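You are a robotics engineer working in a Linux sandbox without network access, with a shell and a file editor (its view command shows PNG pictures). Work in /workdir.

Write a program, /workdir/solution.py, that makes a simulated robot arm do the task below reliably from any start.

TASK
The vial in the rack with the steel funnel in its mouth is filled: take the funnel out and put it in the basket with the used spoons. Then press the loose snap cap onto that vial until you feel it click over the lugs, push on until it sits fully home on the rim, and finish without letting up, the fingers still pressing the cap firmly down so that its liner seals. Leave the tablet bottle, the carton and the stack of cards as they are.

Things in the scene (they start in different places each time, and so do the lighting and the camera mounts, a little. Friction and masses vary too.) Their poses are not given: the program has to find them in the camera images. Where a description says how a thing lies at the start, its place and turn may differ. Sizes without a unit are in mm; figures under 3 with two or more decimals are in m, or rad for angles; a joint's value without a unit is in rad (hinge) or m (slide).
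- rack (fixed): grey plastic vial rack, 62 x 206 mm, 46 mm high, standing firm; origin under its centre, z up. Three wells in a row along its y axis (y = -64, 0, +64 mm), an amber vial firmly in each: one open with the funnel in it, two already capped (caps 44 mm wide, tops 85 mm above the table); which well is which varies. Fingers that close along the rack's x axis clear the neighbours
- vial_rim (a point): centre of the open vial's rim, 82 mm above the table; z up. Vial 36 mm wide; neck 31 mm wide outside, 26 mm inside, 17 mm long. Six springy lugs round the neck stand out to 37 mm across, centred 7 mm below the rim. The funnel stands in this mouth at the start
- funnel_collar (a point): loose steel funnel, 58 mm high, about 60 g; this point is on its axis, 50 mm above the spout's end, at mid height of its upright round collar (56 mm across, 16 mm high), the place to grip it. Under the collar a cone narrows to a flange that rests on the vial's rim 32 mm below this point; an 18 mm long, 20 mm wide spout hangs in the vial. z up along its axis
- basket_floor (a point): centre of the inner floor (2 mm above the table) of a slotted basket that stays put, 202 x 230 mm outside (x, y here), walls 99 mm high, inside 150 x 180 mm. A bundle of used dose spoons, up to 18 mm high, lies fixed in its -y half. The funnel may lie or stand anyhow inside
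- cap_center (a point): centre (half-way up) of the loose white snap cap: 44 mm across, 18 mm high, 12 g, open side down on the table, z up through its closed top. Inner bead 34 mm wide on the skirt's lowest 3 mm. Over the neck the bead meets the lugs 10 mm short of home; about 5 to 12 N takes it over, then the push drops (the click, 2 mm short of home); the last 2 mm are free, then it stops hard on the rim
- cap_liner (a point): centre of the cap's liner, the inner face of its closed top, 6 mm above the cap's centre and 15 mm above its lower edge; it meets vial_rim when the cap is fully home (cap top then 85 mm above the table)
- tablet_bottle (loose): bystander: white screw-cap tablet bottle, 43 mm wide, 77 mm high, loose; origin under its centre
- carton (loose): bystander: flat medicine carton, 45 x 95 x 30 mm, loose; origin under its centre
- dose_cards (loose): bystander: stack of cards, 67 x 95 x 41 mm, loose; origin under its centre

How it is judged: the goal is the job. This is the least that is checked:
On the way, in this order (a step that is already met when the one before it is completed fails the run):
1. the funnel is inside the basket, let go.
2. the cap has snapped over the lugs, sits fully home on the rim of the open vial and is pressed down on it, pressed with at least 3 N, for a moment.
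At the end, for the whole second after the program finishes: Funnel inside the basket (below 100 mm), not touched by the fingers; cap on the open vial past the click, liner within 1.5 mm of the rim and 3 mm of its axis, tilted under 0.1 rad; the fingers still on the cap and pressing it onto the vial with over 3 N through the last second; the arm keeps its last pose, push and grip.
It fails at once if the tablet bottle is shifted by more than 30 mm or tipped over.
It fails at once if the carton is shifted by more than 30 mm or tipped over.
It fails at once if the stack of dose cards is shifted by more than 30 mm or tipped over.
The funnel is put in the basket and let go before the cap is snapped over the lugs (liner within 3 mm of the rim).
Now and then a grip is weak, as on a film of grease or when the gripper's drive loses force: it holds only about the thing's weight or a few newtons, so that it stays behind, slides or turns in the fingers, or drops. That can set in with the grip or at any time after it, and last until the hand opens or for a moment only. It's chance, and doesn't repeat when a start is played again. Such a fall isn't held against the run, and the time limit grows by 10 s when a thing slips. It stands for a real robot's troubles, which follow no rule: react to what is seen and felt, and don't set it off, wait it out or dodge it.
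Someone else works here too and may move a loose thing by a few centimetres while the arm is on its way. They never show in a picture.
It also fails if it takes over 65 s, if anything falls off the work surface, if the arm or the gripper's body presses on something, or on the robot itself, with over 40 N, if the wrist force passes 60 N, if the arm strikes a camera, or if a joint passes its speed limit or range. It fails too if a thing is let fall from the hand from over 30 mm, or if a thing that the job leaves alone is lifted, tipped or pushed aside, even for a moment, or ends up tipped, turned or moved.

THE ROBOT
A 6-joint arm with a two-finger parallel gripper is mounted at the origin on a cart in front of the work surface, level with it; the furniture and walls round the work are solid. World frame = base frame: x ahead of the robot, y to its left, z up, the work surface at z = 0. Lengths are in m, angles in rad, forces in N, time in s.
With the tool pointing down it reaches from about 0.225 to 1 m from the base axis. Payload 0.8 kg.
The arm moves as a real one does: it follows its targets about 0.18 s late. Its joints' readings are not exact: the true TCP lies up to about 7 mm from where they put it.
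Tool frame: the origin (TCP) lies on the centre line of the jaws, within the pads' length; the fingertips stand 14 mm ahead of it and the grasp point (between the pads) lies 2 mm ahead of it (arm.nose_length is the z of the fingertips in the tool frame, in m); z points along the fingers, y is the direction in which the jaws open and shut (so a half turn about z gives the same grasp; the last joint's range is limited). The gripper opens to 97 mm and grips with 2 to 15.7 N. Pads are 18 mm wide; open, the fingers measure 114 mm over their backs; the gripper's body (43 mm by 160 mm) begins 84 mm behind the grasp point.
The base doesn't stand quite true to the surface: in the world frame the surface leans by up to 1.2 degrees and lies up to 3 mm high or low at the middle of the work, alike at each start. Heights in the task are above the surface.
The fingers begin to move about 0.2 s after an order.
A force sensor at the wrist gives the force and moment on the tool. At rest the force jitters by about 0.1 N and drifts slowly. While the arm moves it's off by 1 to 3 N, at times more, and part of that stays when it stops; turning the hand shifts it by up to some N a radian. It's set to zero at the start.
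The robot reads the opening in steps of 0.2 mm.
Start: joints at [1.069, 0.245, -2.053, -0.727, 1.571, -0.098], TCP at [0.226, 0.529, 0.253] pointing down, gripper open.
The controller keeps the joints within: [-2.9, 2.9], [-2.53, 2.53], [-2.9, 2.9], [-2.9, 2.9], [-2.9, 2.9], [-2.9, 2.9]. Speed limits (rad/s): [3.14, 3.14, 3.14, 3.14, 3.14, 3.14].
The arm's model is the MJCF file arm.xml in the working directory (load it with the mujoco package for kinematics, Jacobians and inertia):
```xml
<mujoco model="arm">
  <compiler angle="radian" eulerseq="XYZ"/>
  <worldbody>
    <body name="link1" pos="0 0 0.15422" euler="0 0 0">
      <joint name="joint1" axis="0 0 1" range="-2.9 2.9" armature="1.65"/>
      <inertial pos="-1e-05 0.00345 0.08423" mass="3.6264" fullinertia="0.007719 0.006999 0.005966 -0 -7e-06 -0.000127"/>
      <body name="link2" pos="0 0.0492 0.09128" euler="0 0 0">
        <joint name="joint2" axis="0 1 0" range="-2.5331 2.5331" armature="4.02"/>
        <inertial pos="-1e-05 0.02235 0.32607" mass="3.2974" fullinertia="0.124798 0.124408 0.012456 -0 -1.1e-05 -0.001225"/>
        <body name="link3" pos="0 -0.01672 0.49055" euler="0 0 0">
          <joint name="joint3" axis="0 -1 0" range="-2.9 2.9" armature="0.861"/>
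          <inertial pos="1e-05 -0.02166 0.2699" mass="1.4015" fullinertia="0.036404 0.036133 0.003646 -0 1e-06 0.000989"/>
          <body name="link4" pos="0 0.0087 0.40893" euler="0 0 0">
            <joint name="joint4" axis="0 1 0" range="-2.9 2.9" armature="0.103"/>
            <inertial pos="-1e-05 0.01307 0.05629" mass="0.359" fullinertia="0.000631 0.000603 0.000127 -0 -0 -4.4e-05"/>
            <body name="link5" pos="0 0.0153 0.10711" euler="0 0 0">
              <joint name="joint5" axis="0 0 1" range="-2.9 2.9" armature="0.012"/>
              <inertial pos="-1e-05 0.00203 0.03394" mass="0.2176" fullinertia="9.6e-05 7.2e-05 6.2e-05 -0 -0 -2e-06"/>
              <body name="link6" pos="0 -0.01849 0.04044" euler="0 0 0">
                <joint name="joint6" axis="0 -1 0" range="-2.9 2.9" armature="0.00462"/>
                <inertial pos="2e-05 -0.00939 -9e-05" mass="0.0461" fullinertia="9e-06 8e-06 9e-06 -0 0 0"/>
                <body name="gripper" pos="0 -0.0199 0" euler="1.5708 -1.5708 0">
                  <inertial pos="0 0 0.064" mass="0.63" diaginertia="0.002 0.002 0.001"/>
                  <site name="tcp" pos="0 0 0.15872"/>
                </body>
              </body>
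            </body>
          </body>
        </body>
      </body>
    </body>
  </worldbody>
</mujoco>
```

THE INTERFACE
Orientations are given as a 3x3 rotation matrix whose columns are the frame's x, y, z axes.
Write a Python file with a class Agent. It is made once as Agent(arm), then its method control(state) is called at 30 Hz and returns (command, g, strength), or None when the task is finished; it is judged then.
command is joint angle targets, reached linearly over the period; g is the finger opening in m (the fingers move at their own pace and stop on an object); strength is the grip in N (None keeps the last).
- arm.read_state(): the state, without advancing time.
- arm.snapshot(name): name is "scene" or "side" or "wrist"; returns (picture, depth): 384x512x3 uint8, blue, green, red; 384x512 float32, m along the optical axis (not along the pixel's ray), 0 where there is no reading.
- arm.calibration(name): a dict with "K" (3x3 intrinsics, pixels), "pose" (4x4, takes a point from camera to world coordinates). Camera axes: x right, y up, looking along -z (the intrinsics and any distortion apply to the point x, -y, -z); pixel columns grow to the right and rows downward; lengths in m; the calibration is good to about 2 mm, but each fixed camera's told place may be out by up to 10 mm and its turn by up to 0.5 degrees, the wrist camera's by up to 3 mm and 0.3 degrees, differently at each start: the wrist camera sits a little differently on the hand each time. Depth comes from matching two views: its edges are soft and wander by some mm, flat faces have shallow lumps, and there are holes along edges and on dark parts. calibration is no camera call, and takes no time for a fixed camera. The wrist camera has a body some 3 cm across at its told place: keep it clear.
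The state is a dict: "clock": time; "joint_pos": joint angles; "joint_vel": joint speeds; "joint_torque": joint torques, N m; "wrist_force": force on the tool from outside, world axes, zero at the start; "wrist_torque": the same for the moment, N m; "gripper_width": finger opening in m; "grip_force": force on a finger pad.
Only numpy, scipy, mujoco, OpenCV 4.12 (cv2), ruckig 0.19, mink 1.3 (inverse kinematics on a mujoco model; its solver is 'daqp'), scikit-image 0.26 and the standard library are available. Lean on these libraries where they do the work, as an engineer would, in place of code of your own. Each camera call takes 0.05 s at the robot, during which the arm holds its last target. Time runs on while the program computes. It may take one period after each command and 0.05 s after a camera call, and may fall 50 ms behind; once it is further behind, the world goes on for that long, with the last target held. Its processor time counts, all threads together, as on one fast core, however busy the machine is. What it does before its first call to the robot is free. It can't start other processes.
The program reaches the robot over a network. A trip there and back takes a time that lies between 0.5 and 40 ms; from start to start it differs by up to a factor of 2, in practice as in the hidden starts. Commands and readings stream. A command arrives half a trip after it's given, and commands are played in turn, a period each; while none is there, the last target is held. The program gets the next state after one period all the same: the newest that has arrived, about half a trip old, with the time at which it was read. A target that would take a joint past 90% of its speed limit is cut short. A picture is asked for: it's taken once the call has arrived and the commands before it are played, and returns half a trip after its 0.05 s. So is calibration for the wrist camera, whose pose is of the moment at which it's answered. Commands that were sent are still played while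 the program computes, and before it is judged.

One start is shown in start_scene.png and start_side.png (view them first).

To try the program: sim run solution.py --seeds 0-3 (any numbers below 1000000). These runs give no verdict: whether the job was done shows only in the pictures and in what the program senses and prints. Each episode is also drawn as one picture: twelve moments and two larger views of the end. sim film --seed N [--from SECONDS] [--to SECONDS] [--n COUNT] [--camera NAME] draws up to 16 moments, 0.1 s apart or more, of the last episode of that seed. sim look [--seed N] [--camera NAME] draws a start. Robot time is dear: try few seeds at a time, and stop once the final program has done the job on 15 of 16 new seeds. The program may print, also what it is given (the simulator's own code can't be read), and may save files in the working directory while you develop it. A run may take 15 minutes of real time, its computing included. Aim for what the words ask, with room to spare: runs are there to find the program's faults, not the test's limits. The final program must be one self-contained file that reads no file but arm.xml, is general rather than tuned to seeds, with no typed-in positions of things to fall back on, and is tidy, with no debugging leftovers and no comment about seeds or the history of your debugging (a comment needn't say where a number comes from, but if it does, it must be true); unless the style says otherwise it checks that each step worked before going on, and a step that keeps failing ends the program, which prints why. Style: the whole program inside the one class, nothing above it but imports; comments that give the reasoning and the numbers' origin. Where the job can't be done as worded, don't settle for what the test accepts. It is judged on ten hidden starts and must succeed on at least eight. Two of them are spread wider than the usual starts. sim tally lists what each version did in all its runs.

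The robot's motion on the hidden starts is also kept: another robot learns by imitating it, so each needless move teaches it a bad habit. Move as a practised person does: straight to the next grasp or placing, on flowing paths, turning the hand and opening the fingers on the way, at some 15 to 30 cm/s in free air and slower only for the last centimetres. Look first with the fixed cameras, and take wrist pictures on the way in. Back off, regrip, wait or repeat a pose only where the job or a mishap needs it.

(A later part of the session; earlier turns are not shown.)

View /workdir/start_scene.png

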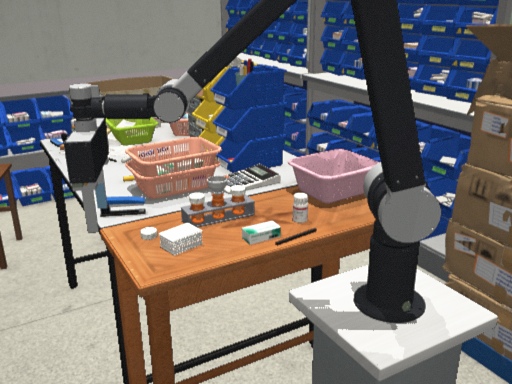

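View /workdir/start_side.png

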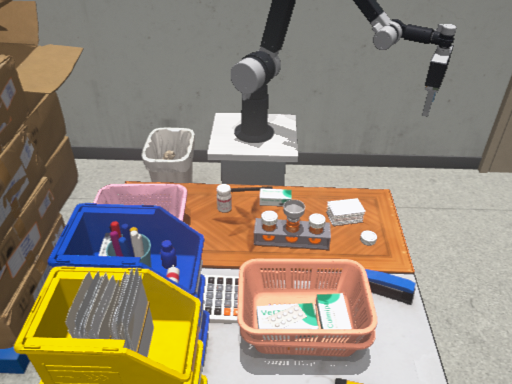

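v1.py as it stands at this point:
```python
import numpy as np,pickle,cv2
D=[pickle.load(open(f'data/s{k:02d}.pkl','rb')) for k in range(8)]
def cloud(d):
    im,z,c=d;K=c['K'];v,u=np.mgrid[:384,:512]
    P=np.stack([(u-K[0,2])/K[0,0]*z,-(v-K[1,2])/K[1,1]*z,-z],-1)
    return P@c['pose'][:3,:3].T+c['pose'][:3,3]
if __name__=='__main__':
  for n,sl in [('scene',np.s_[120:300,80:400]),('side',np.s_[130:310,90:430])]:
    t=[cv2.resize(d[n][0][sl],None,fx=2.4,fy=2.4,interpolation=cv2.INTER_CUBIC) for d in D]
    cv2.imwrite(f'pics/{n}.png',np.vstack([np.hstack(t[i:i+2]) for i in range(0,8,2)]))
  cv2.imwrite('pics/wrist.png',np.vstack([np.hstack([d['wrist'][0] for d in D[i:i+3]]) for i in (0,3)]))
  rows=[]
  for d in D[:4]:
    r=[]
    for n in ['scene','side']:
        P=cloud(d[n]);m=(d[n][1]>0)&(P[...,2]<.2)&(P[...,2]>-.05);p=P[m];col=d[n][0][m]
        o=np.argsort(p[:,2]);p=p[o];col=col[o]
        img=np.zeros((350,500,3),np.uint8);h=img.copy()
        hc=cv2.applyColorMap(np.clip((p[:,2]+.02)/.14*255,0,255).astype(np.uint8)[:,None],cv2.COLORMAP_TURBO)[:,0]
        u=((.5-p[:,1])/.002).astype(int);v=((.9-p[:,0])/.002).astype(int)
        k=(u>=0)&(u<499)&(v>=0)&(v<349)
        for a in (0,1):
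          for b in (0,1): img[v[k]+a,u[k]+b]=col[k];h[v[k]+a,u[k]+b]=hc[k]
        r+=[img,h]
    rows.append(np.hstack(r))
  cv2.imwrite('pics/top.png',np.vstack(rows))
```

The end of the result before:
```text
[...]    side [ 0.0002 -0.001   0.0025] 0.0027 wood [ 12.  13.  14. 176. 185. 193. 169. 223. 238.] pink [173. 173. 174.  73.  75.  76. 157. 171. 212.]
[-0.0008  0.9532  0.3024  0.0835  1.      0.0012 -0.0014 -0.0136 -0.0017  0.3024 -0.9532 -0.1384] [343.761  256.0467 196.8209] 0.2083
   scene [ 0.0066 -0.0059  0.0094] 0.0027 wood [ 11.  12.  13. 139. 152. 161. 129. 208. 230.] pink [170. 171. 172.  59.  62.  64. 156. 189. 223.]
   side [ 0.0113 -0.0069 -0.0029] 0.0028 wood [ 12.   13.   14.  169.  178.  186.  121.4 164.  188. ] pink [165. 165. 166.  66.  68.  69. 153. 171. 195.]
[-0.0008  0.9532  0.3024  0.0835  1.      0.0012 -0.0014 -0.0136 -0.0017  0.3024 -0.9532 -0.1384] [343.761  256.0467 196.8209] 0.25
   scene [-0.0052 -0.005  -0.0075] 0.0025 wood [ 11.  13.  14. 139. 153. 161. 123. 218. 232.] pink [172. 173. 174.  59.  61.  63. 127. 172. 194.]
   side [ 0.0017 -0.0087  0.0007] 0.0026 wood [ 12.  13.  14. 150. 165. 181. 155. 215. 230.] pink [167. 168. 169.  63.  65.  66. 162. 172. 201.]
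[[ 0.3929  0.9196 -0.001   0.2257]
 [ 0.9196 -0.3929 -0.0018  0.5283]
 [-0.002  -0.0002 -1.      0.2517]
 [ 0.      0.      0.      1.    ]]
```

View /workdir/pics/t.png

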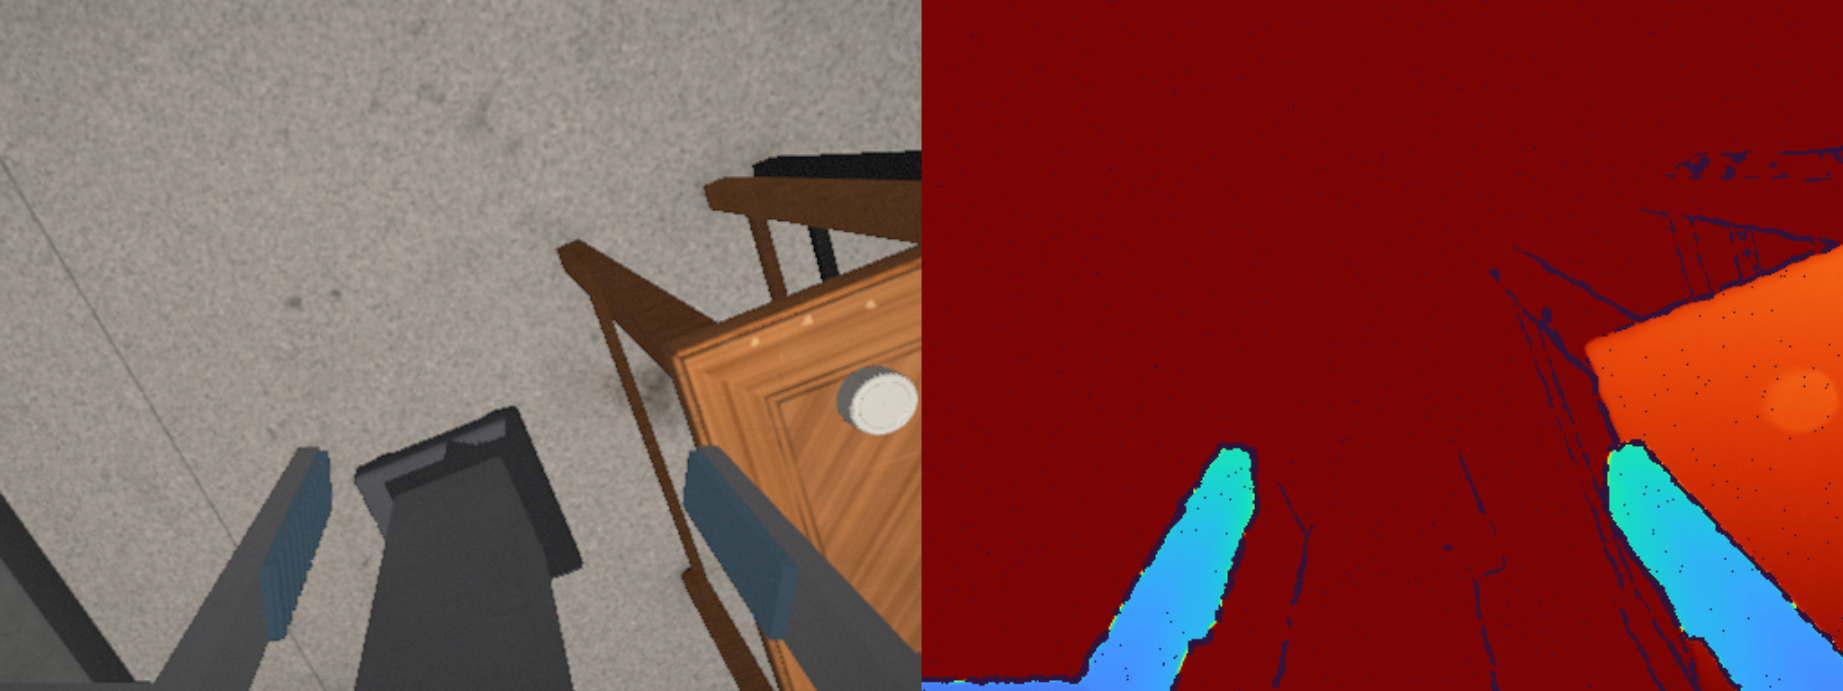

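```bash
cd /workdir; cat > base.py <<'E'
import cv2
import mink
import mujoco
import numpy as np
import ruckig
from scipy.optimize import least_squares
from types import SimpleNamespace


class Agent:
    DT = 1 / 30
    def __init__(self, arm):
        cv2.setNumThreads(1)
        self.arm = arm
        self.model = mujoco.MjModel.from_xml_path("arm.xml")
        self.data = mujoco.MjData(self.model)
        self.ik = mink.Configuration(self.model)
        self.ik_task = mink.FrameTask("tcp", "site", position_cost=1.0, orientation_cost=0.3)
        self.ik_limits = [mink.ConfigurationLimit(self.model)]
        self.state = arm.read_state()
        self.ik.update(self.state["joint_pos"])
        hand = self.fk(self.state["joint_pos"])
        self.mount = np.linalg.inv(hand) @ arm.calibration("wrist")["pose"]
        self.K = arm.calibration("wrist")["K"]
        self.goal = np.r_[hand[:3, 3], np.arctan2(hand[1, 0], hand[0, 0])]
        self.legs = []
        self.t = 0
        self.opening, self.strength = 0.097, 15.7
        self.script = self.job()

    def fk(self, q):
        self.data.qpos[:] = q
        mujoco.mj_kinematics(self.model, self.data)
        T = np.eye(4)
        T[:3, :3], T[:3, 3] = self.data.site_xmat[0].reshape(3, 3), self.data.site_xpos[0]
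        return T

    def control(self, state):
        self.state = state
        try:
            next(self.script)
        except StopIteration:
            return None
        self.t += self.DT
        p = self.target()
        c, s = np.cos(p[3]), np.sin(p[3])
        T = np.eye(4); T[:3, :3] = [[c, s, 0], [s, -c, 0], [0, 0, -1]]; T[:3, 3] = p[:3]
        self.ik_task.set_target(mink.SE3.from_matrix(T))
        for _ in range(2):
            self.ik.integrate_inplace(mink.solve_ik(self.ik, [self.ik_task], 1.0, "daqp", 1e-9, limits=self.ik_limits), 1.0)
        return self.ik.q.copy(), self.opening, self.strength

    def target(self):
        self.legs = [l for l in self.legs if self.t < l.end]
        return self.goal - sum(l.step * (1 - l.profile.at_time(max(self.t - l.start, 0))[0][0]) for l in self.legs)

    def move(self, goal, speed=0.28, delay=0.0):
        step = np.array(goal) - self.goal
        size = max(np.linalg.norm(step[:3]), 0.22 * abs(step[3]), 1e-5)
        inp = ruckig.InputParameter(1)
        inp.target_position = [1.0]
        inp.max_velocity, inp.max_acceleration, inp.max_jerk = [speed / size], [0.8 / size], [4.0 / size]
        profile = ruckig.Trajectory(1)
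        ruckig.Ruckig(1).calculate(inp, profile)
        leg = SimpleNamespace(step=step, profile=profile, start=self.t + delay, end=self.t + delay + profile.duration)
        self.legs.append(leg)
        self.goal = self.goal + step
        return leg

    @staticmethod
    def view(picture, depth, K, pose):
        v, u = np.ogrid[:depth.shape[0], :depth.shape[1]]
        local = np.dstack([np.float32((u - K[0, 2]) / K[0, 0]) * depth, np.float32((K[1, 2] - v) / K[1, 1]) * depth, -depth])
        xyz = cv2.transform(local, pose[:3])
        xyz[depth == 0] = np.nan
        hue, sat, val = cv2.split(cv2.cvtColor(picture, cv2.COLOR_BGR2HSV))
        return SimpleNamespace(picture=picture, depth=depth, K=K, pose=pose, xyz=xyz, sat=sat, val=val,
            wood=(hue >= 9) & (hue <= 18) & (sat > 115),
            pink=((hue >= 152) | (hue <= 4)) & (sat > 42) & (sat < 100),
            plain=sat < 45)

    @staticmethod
    def project(view, points):
        local = (points - view.pose[:3, 3]) @ view.pose[:3, :3]
        return np.float32(local[..., :2] / local[..., 2:] * [-view.K[0, 0], view.K[1, 1]] + view.K[:2, 2])

    @staticmethod
    def fit_plane(points):
        A = np.c_[points[:, :2], np.ones(len(points))].astype(float)
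        keep = np.abs(points[:, 2] - np.median(points[:, 2])) < 0.012
        for _ in range(3):
            plane = np.linalg.lstsq(A[keep], points[keep, 2], rcond=None)[0]
            error = np.abs(A @ plane - points[:, 2])
            keep = error < 3 * np.median(error[keep])
        return plane

    def survey(self, views):
        tops = []
        for v in views:
            wood = v.wood & (np.abs(v.xyz[..., 2]) < 0.03)
            _, labels, stats, _ = cv2.connectedComponentsWithStats(cv2.morphologyEx(np.uint8(wood), cv2.MORPH_OPEN, np.ones((3, 3))))
            top = v.xyz[wood & (labels == 1 + np.argmax(stats[1:, 4]))]
            v.plane = self.fit_plane(top[::4])
            v.height = v.xyz @ np.float32([-v.plane[0], -v.plane[1], 1]) - v.plane[2]
            tops.append(top[:, :2])
        self.plane = np.mean([v.plane for v in views], axis=0)
        tops = np.vstack(tops)
        self.lo, self.hi = lo, hi = np.percentile(tops, 0.05, axis=0), np.percentile(tops, 99.95, axis=0)
        for v in views:
            v.over = np.all((v.xyz[..., :2] > lo) & (v.xyz[..., :2] < hi), axis=2)
        def pts(f): return np.vstack([np.c_[v.xyz[m][:, :2], v.height[m]] for v in views for m in [f(v)]])
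        # funnel
        high = pts(lambda v: v.over & v.plain & (v.height > 0.095) & (v.height < 0.135))[:, :2]
        near = np.linalg.norm(high[:, None] - high[None], axis=2) < 0.03
        funnel = high[near[np.argmax(near.sum(1))]].mean(0)
        body = pts(lambda v: v.over & v.plain & (v.val < 150) & (v.height > 0.02) & (v.height < 0.06))[:, :2] - funnel
        caps = pts(lambda v: v.over & v.plain & (v.val > 150) & (v.height > 0.06) & (v.height < 0.095))[:, :2] - funnel
        best = -1
        for yaw in np.arange(0, np.pi, 0.04):
            axes = np.array([[np.cos(yaw), np.sin(yaw)], [-np.sin(yaw), np.cos(yaw)]])
            b, c = body @ axes.T, caps @ axes.T
            for well in (-1, 0, 1):
                score = np.sum((np.abs(b[:, 0] + 0.064 * well) < 0.105) & (np.abs(b[:, 1]) < 0.036))
                score *= 1 + min(np.sum(np.hypot(c[:, 0] - 0.064 * (w - well), c[:, 1]) < 0.024) for w in (-1, 0, 1) if w != well)
                if score > best:
                    best, self.rack_yaw, self.well = score, yaw, well
        self.funnel = funnel
        wall = pts(lambda v: v.pink & (v.height > 0.035) & (v.height < 0.105) & np.all((v.xyz[..., :2] > lo - .1) & (v.xyz[..., :2] < hi + .1), axis=2))[::4]
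        def off(p):
            c, s = np.cos(p[2]), np.sin(p[2])
            local = np.abs((wall[:, :2] - p[:2]) @ [[c, -s], [s, c]])
            return np.max(local - [0.075, 0.090] - 0.2 * wall[:, 2:], axis=1)
        self.basket = least_squares(off, np.r_[np.percentile(wall[:, :2], [5, 95], axis=0).mean(0), 0], loss="soft_l1", f_scale=0.004, max_nfev=20).x
        grid = np.dstack(np.meshgrid(np.arange(lo[0], hi[0], 0.003), np.arange(lo[1], hi[1], 0.003), indexing="ij"))
        r = np.hypot(*np.mgrid[-15:16, -15:16]) * 0.003
        disc, ring = np.float32(r < 0.019), np.float32((r > 0.033) & (r < 0.043))
        total = 0
        for v in views:
            uv = self.project(v, np.dstack([grid, grid @ v.plane[:2] + v.plane[2] + 0.011]))
            white = (v.sat < 70) & (v.val > 110) & v.over
            low = cv2.remap(np.float32(white & (v.height > 0.002) & (v.height < 0.024)), uv, None, cv2.INTER_LINEAR)
            anyw = cv2.remap(np.float32(~v.wood), uv, None, cv2.INTER_LINEAR)
            total = total + np.maximum(cv2.filter2D(low, -1, disc / disc.sum()) - 0.7*cv2.filter2D(anyw, -1, ring / ring.sum()), 0)
        self.total = total
        self.cap = grid[np.unravel_index(np.argmax(total), total.shape)]
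E
cat > v3.py <<'E'
from v1 import *
from base import Agent
import time
np.set_printoptions(precision=3,suppress=True,linewidth=150)
out=[]
for d in D:
    a=Agent.__new__(Agent);t=time.time()
    V=[a.view(d[n][0],d[n][1],d[n][2]['K'],d[n][2]['pose']) for n in ('scene','side')]
    a.survey(V);T=a.total.copy();i,j=np.unravel_index(T.argmax(),T.shape);T[max(i-15,0):i+15,max(j-15,0):j+15]=0
    print(round(time.time()-t,3),a.lo,a.hi,a.funnel,a.rack_yaw,a.well,a.basket,a.cap,a.total.max().round(2),T.max().round(2))
    r=[]
    for v,sl in zip(V,[np.s_[130:290,80:400],np.s_[140:300,90:410]]):
        im=cv2.resize(v.picture,None,fx=2,fy=2)
        def dot(xy,h,c):
            u=a.project(v,np.r_[xy,xy@v.plane[:2]+v.plane[2]+h]);cv2.circle(im,tuple(int(x) for x in u*2+.5),3,c,-1)
        dot(a.funnel,.122,(0,0,255));dot(a.cap,.018,(255,0,0))
        for w in (-1,0,1):
            if w!=a.well: dot(a.funnel+.064*(w-a.well)*np.array([np.cos(a.rack_yaw),np.sin(a.rack_yaw)]),.085,(0,160,0))
        c,s=np.cos(a.basket[2]),np.sin(a.basket[2])
        for x in (-1,0,1):
            for y in (-1,0,1): dot(a.basket[:2]+np.array([[c,-s],[s,c]])@[.101*x,.115*y],.099,(255,255,0))
        r.append(im[sl[0].start*2:sl[0].stop*2,sl[1].start*2:sl[1].stop*2])
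    out.append(np.hstack(r))
cv2.imwrite('pics/t.png',np.hstack([np.vstack(out[:4]),np.vstack(out[4:])]))
E
python v3.py
```

View /workdir/pics/t.png

```text
0.064 [ 0.305 -0.376] [0.699 0.455] [0.498 0.057] 1.28 -1 [ 0.544 -0.155 -0.109] [0.542 0.305] 1.8 0.8
0.052 [ 0.301 -0.367] [0.687 0.448] [ 0.45  -0.063] 1.28 -1 [ 0.547 -0.254  0.045] [0.448 0.248] 1.58 0.84
0.054 [ 0.307 -0.276] [0.691 0.452] [0.613 0.081] 1.6400000000000001 1 [ 0.477 -0.221 -0.112] [0.442 0.372] 1.85 0.85
0.05 [ 0.31  -0.353] [0.696 0.447] [0.593 0.137] 1.84 0 [ 0.547 -0.284  0.098] [0.469 0.274] 1.84 1.17
0.052 [ 0.301 -0.358] [0.695 0.452] [0.577 0.109] 1.32 0 [ 0.553 -0.246  0.015] [0.451 0.197] 1.77 0.84
0.05 [ 0.301 -0.356] [0.698 0.45 ] [ 0.535 -0.037] 1.32 -1 [ 0.573 -0.28   0.079] [0.367 0.289] 1.51 0.8
0.048 [ 0.321 -0.326] [0.706 0.459] [0.619 0.082] 1.48 -1 [ 0.549 -0.277 -0.04 ] [0.387 0.355] 1.67 0.99
0.046 [ 0.304 -0.373] [0.687 0.449] [0.524 0.15 ] 1.48 1 [ 0.556 -0.243  0.03 ] [0.442 0.215] 1.53 1.0
```

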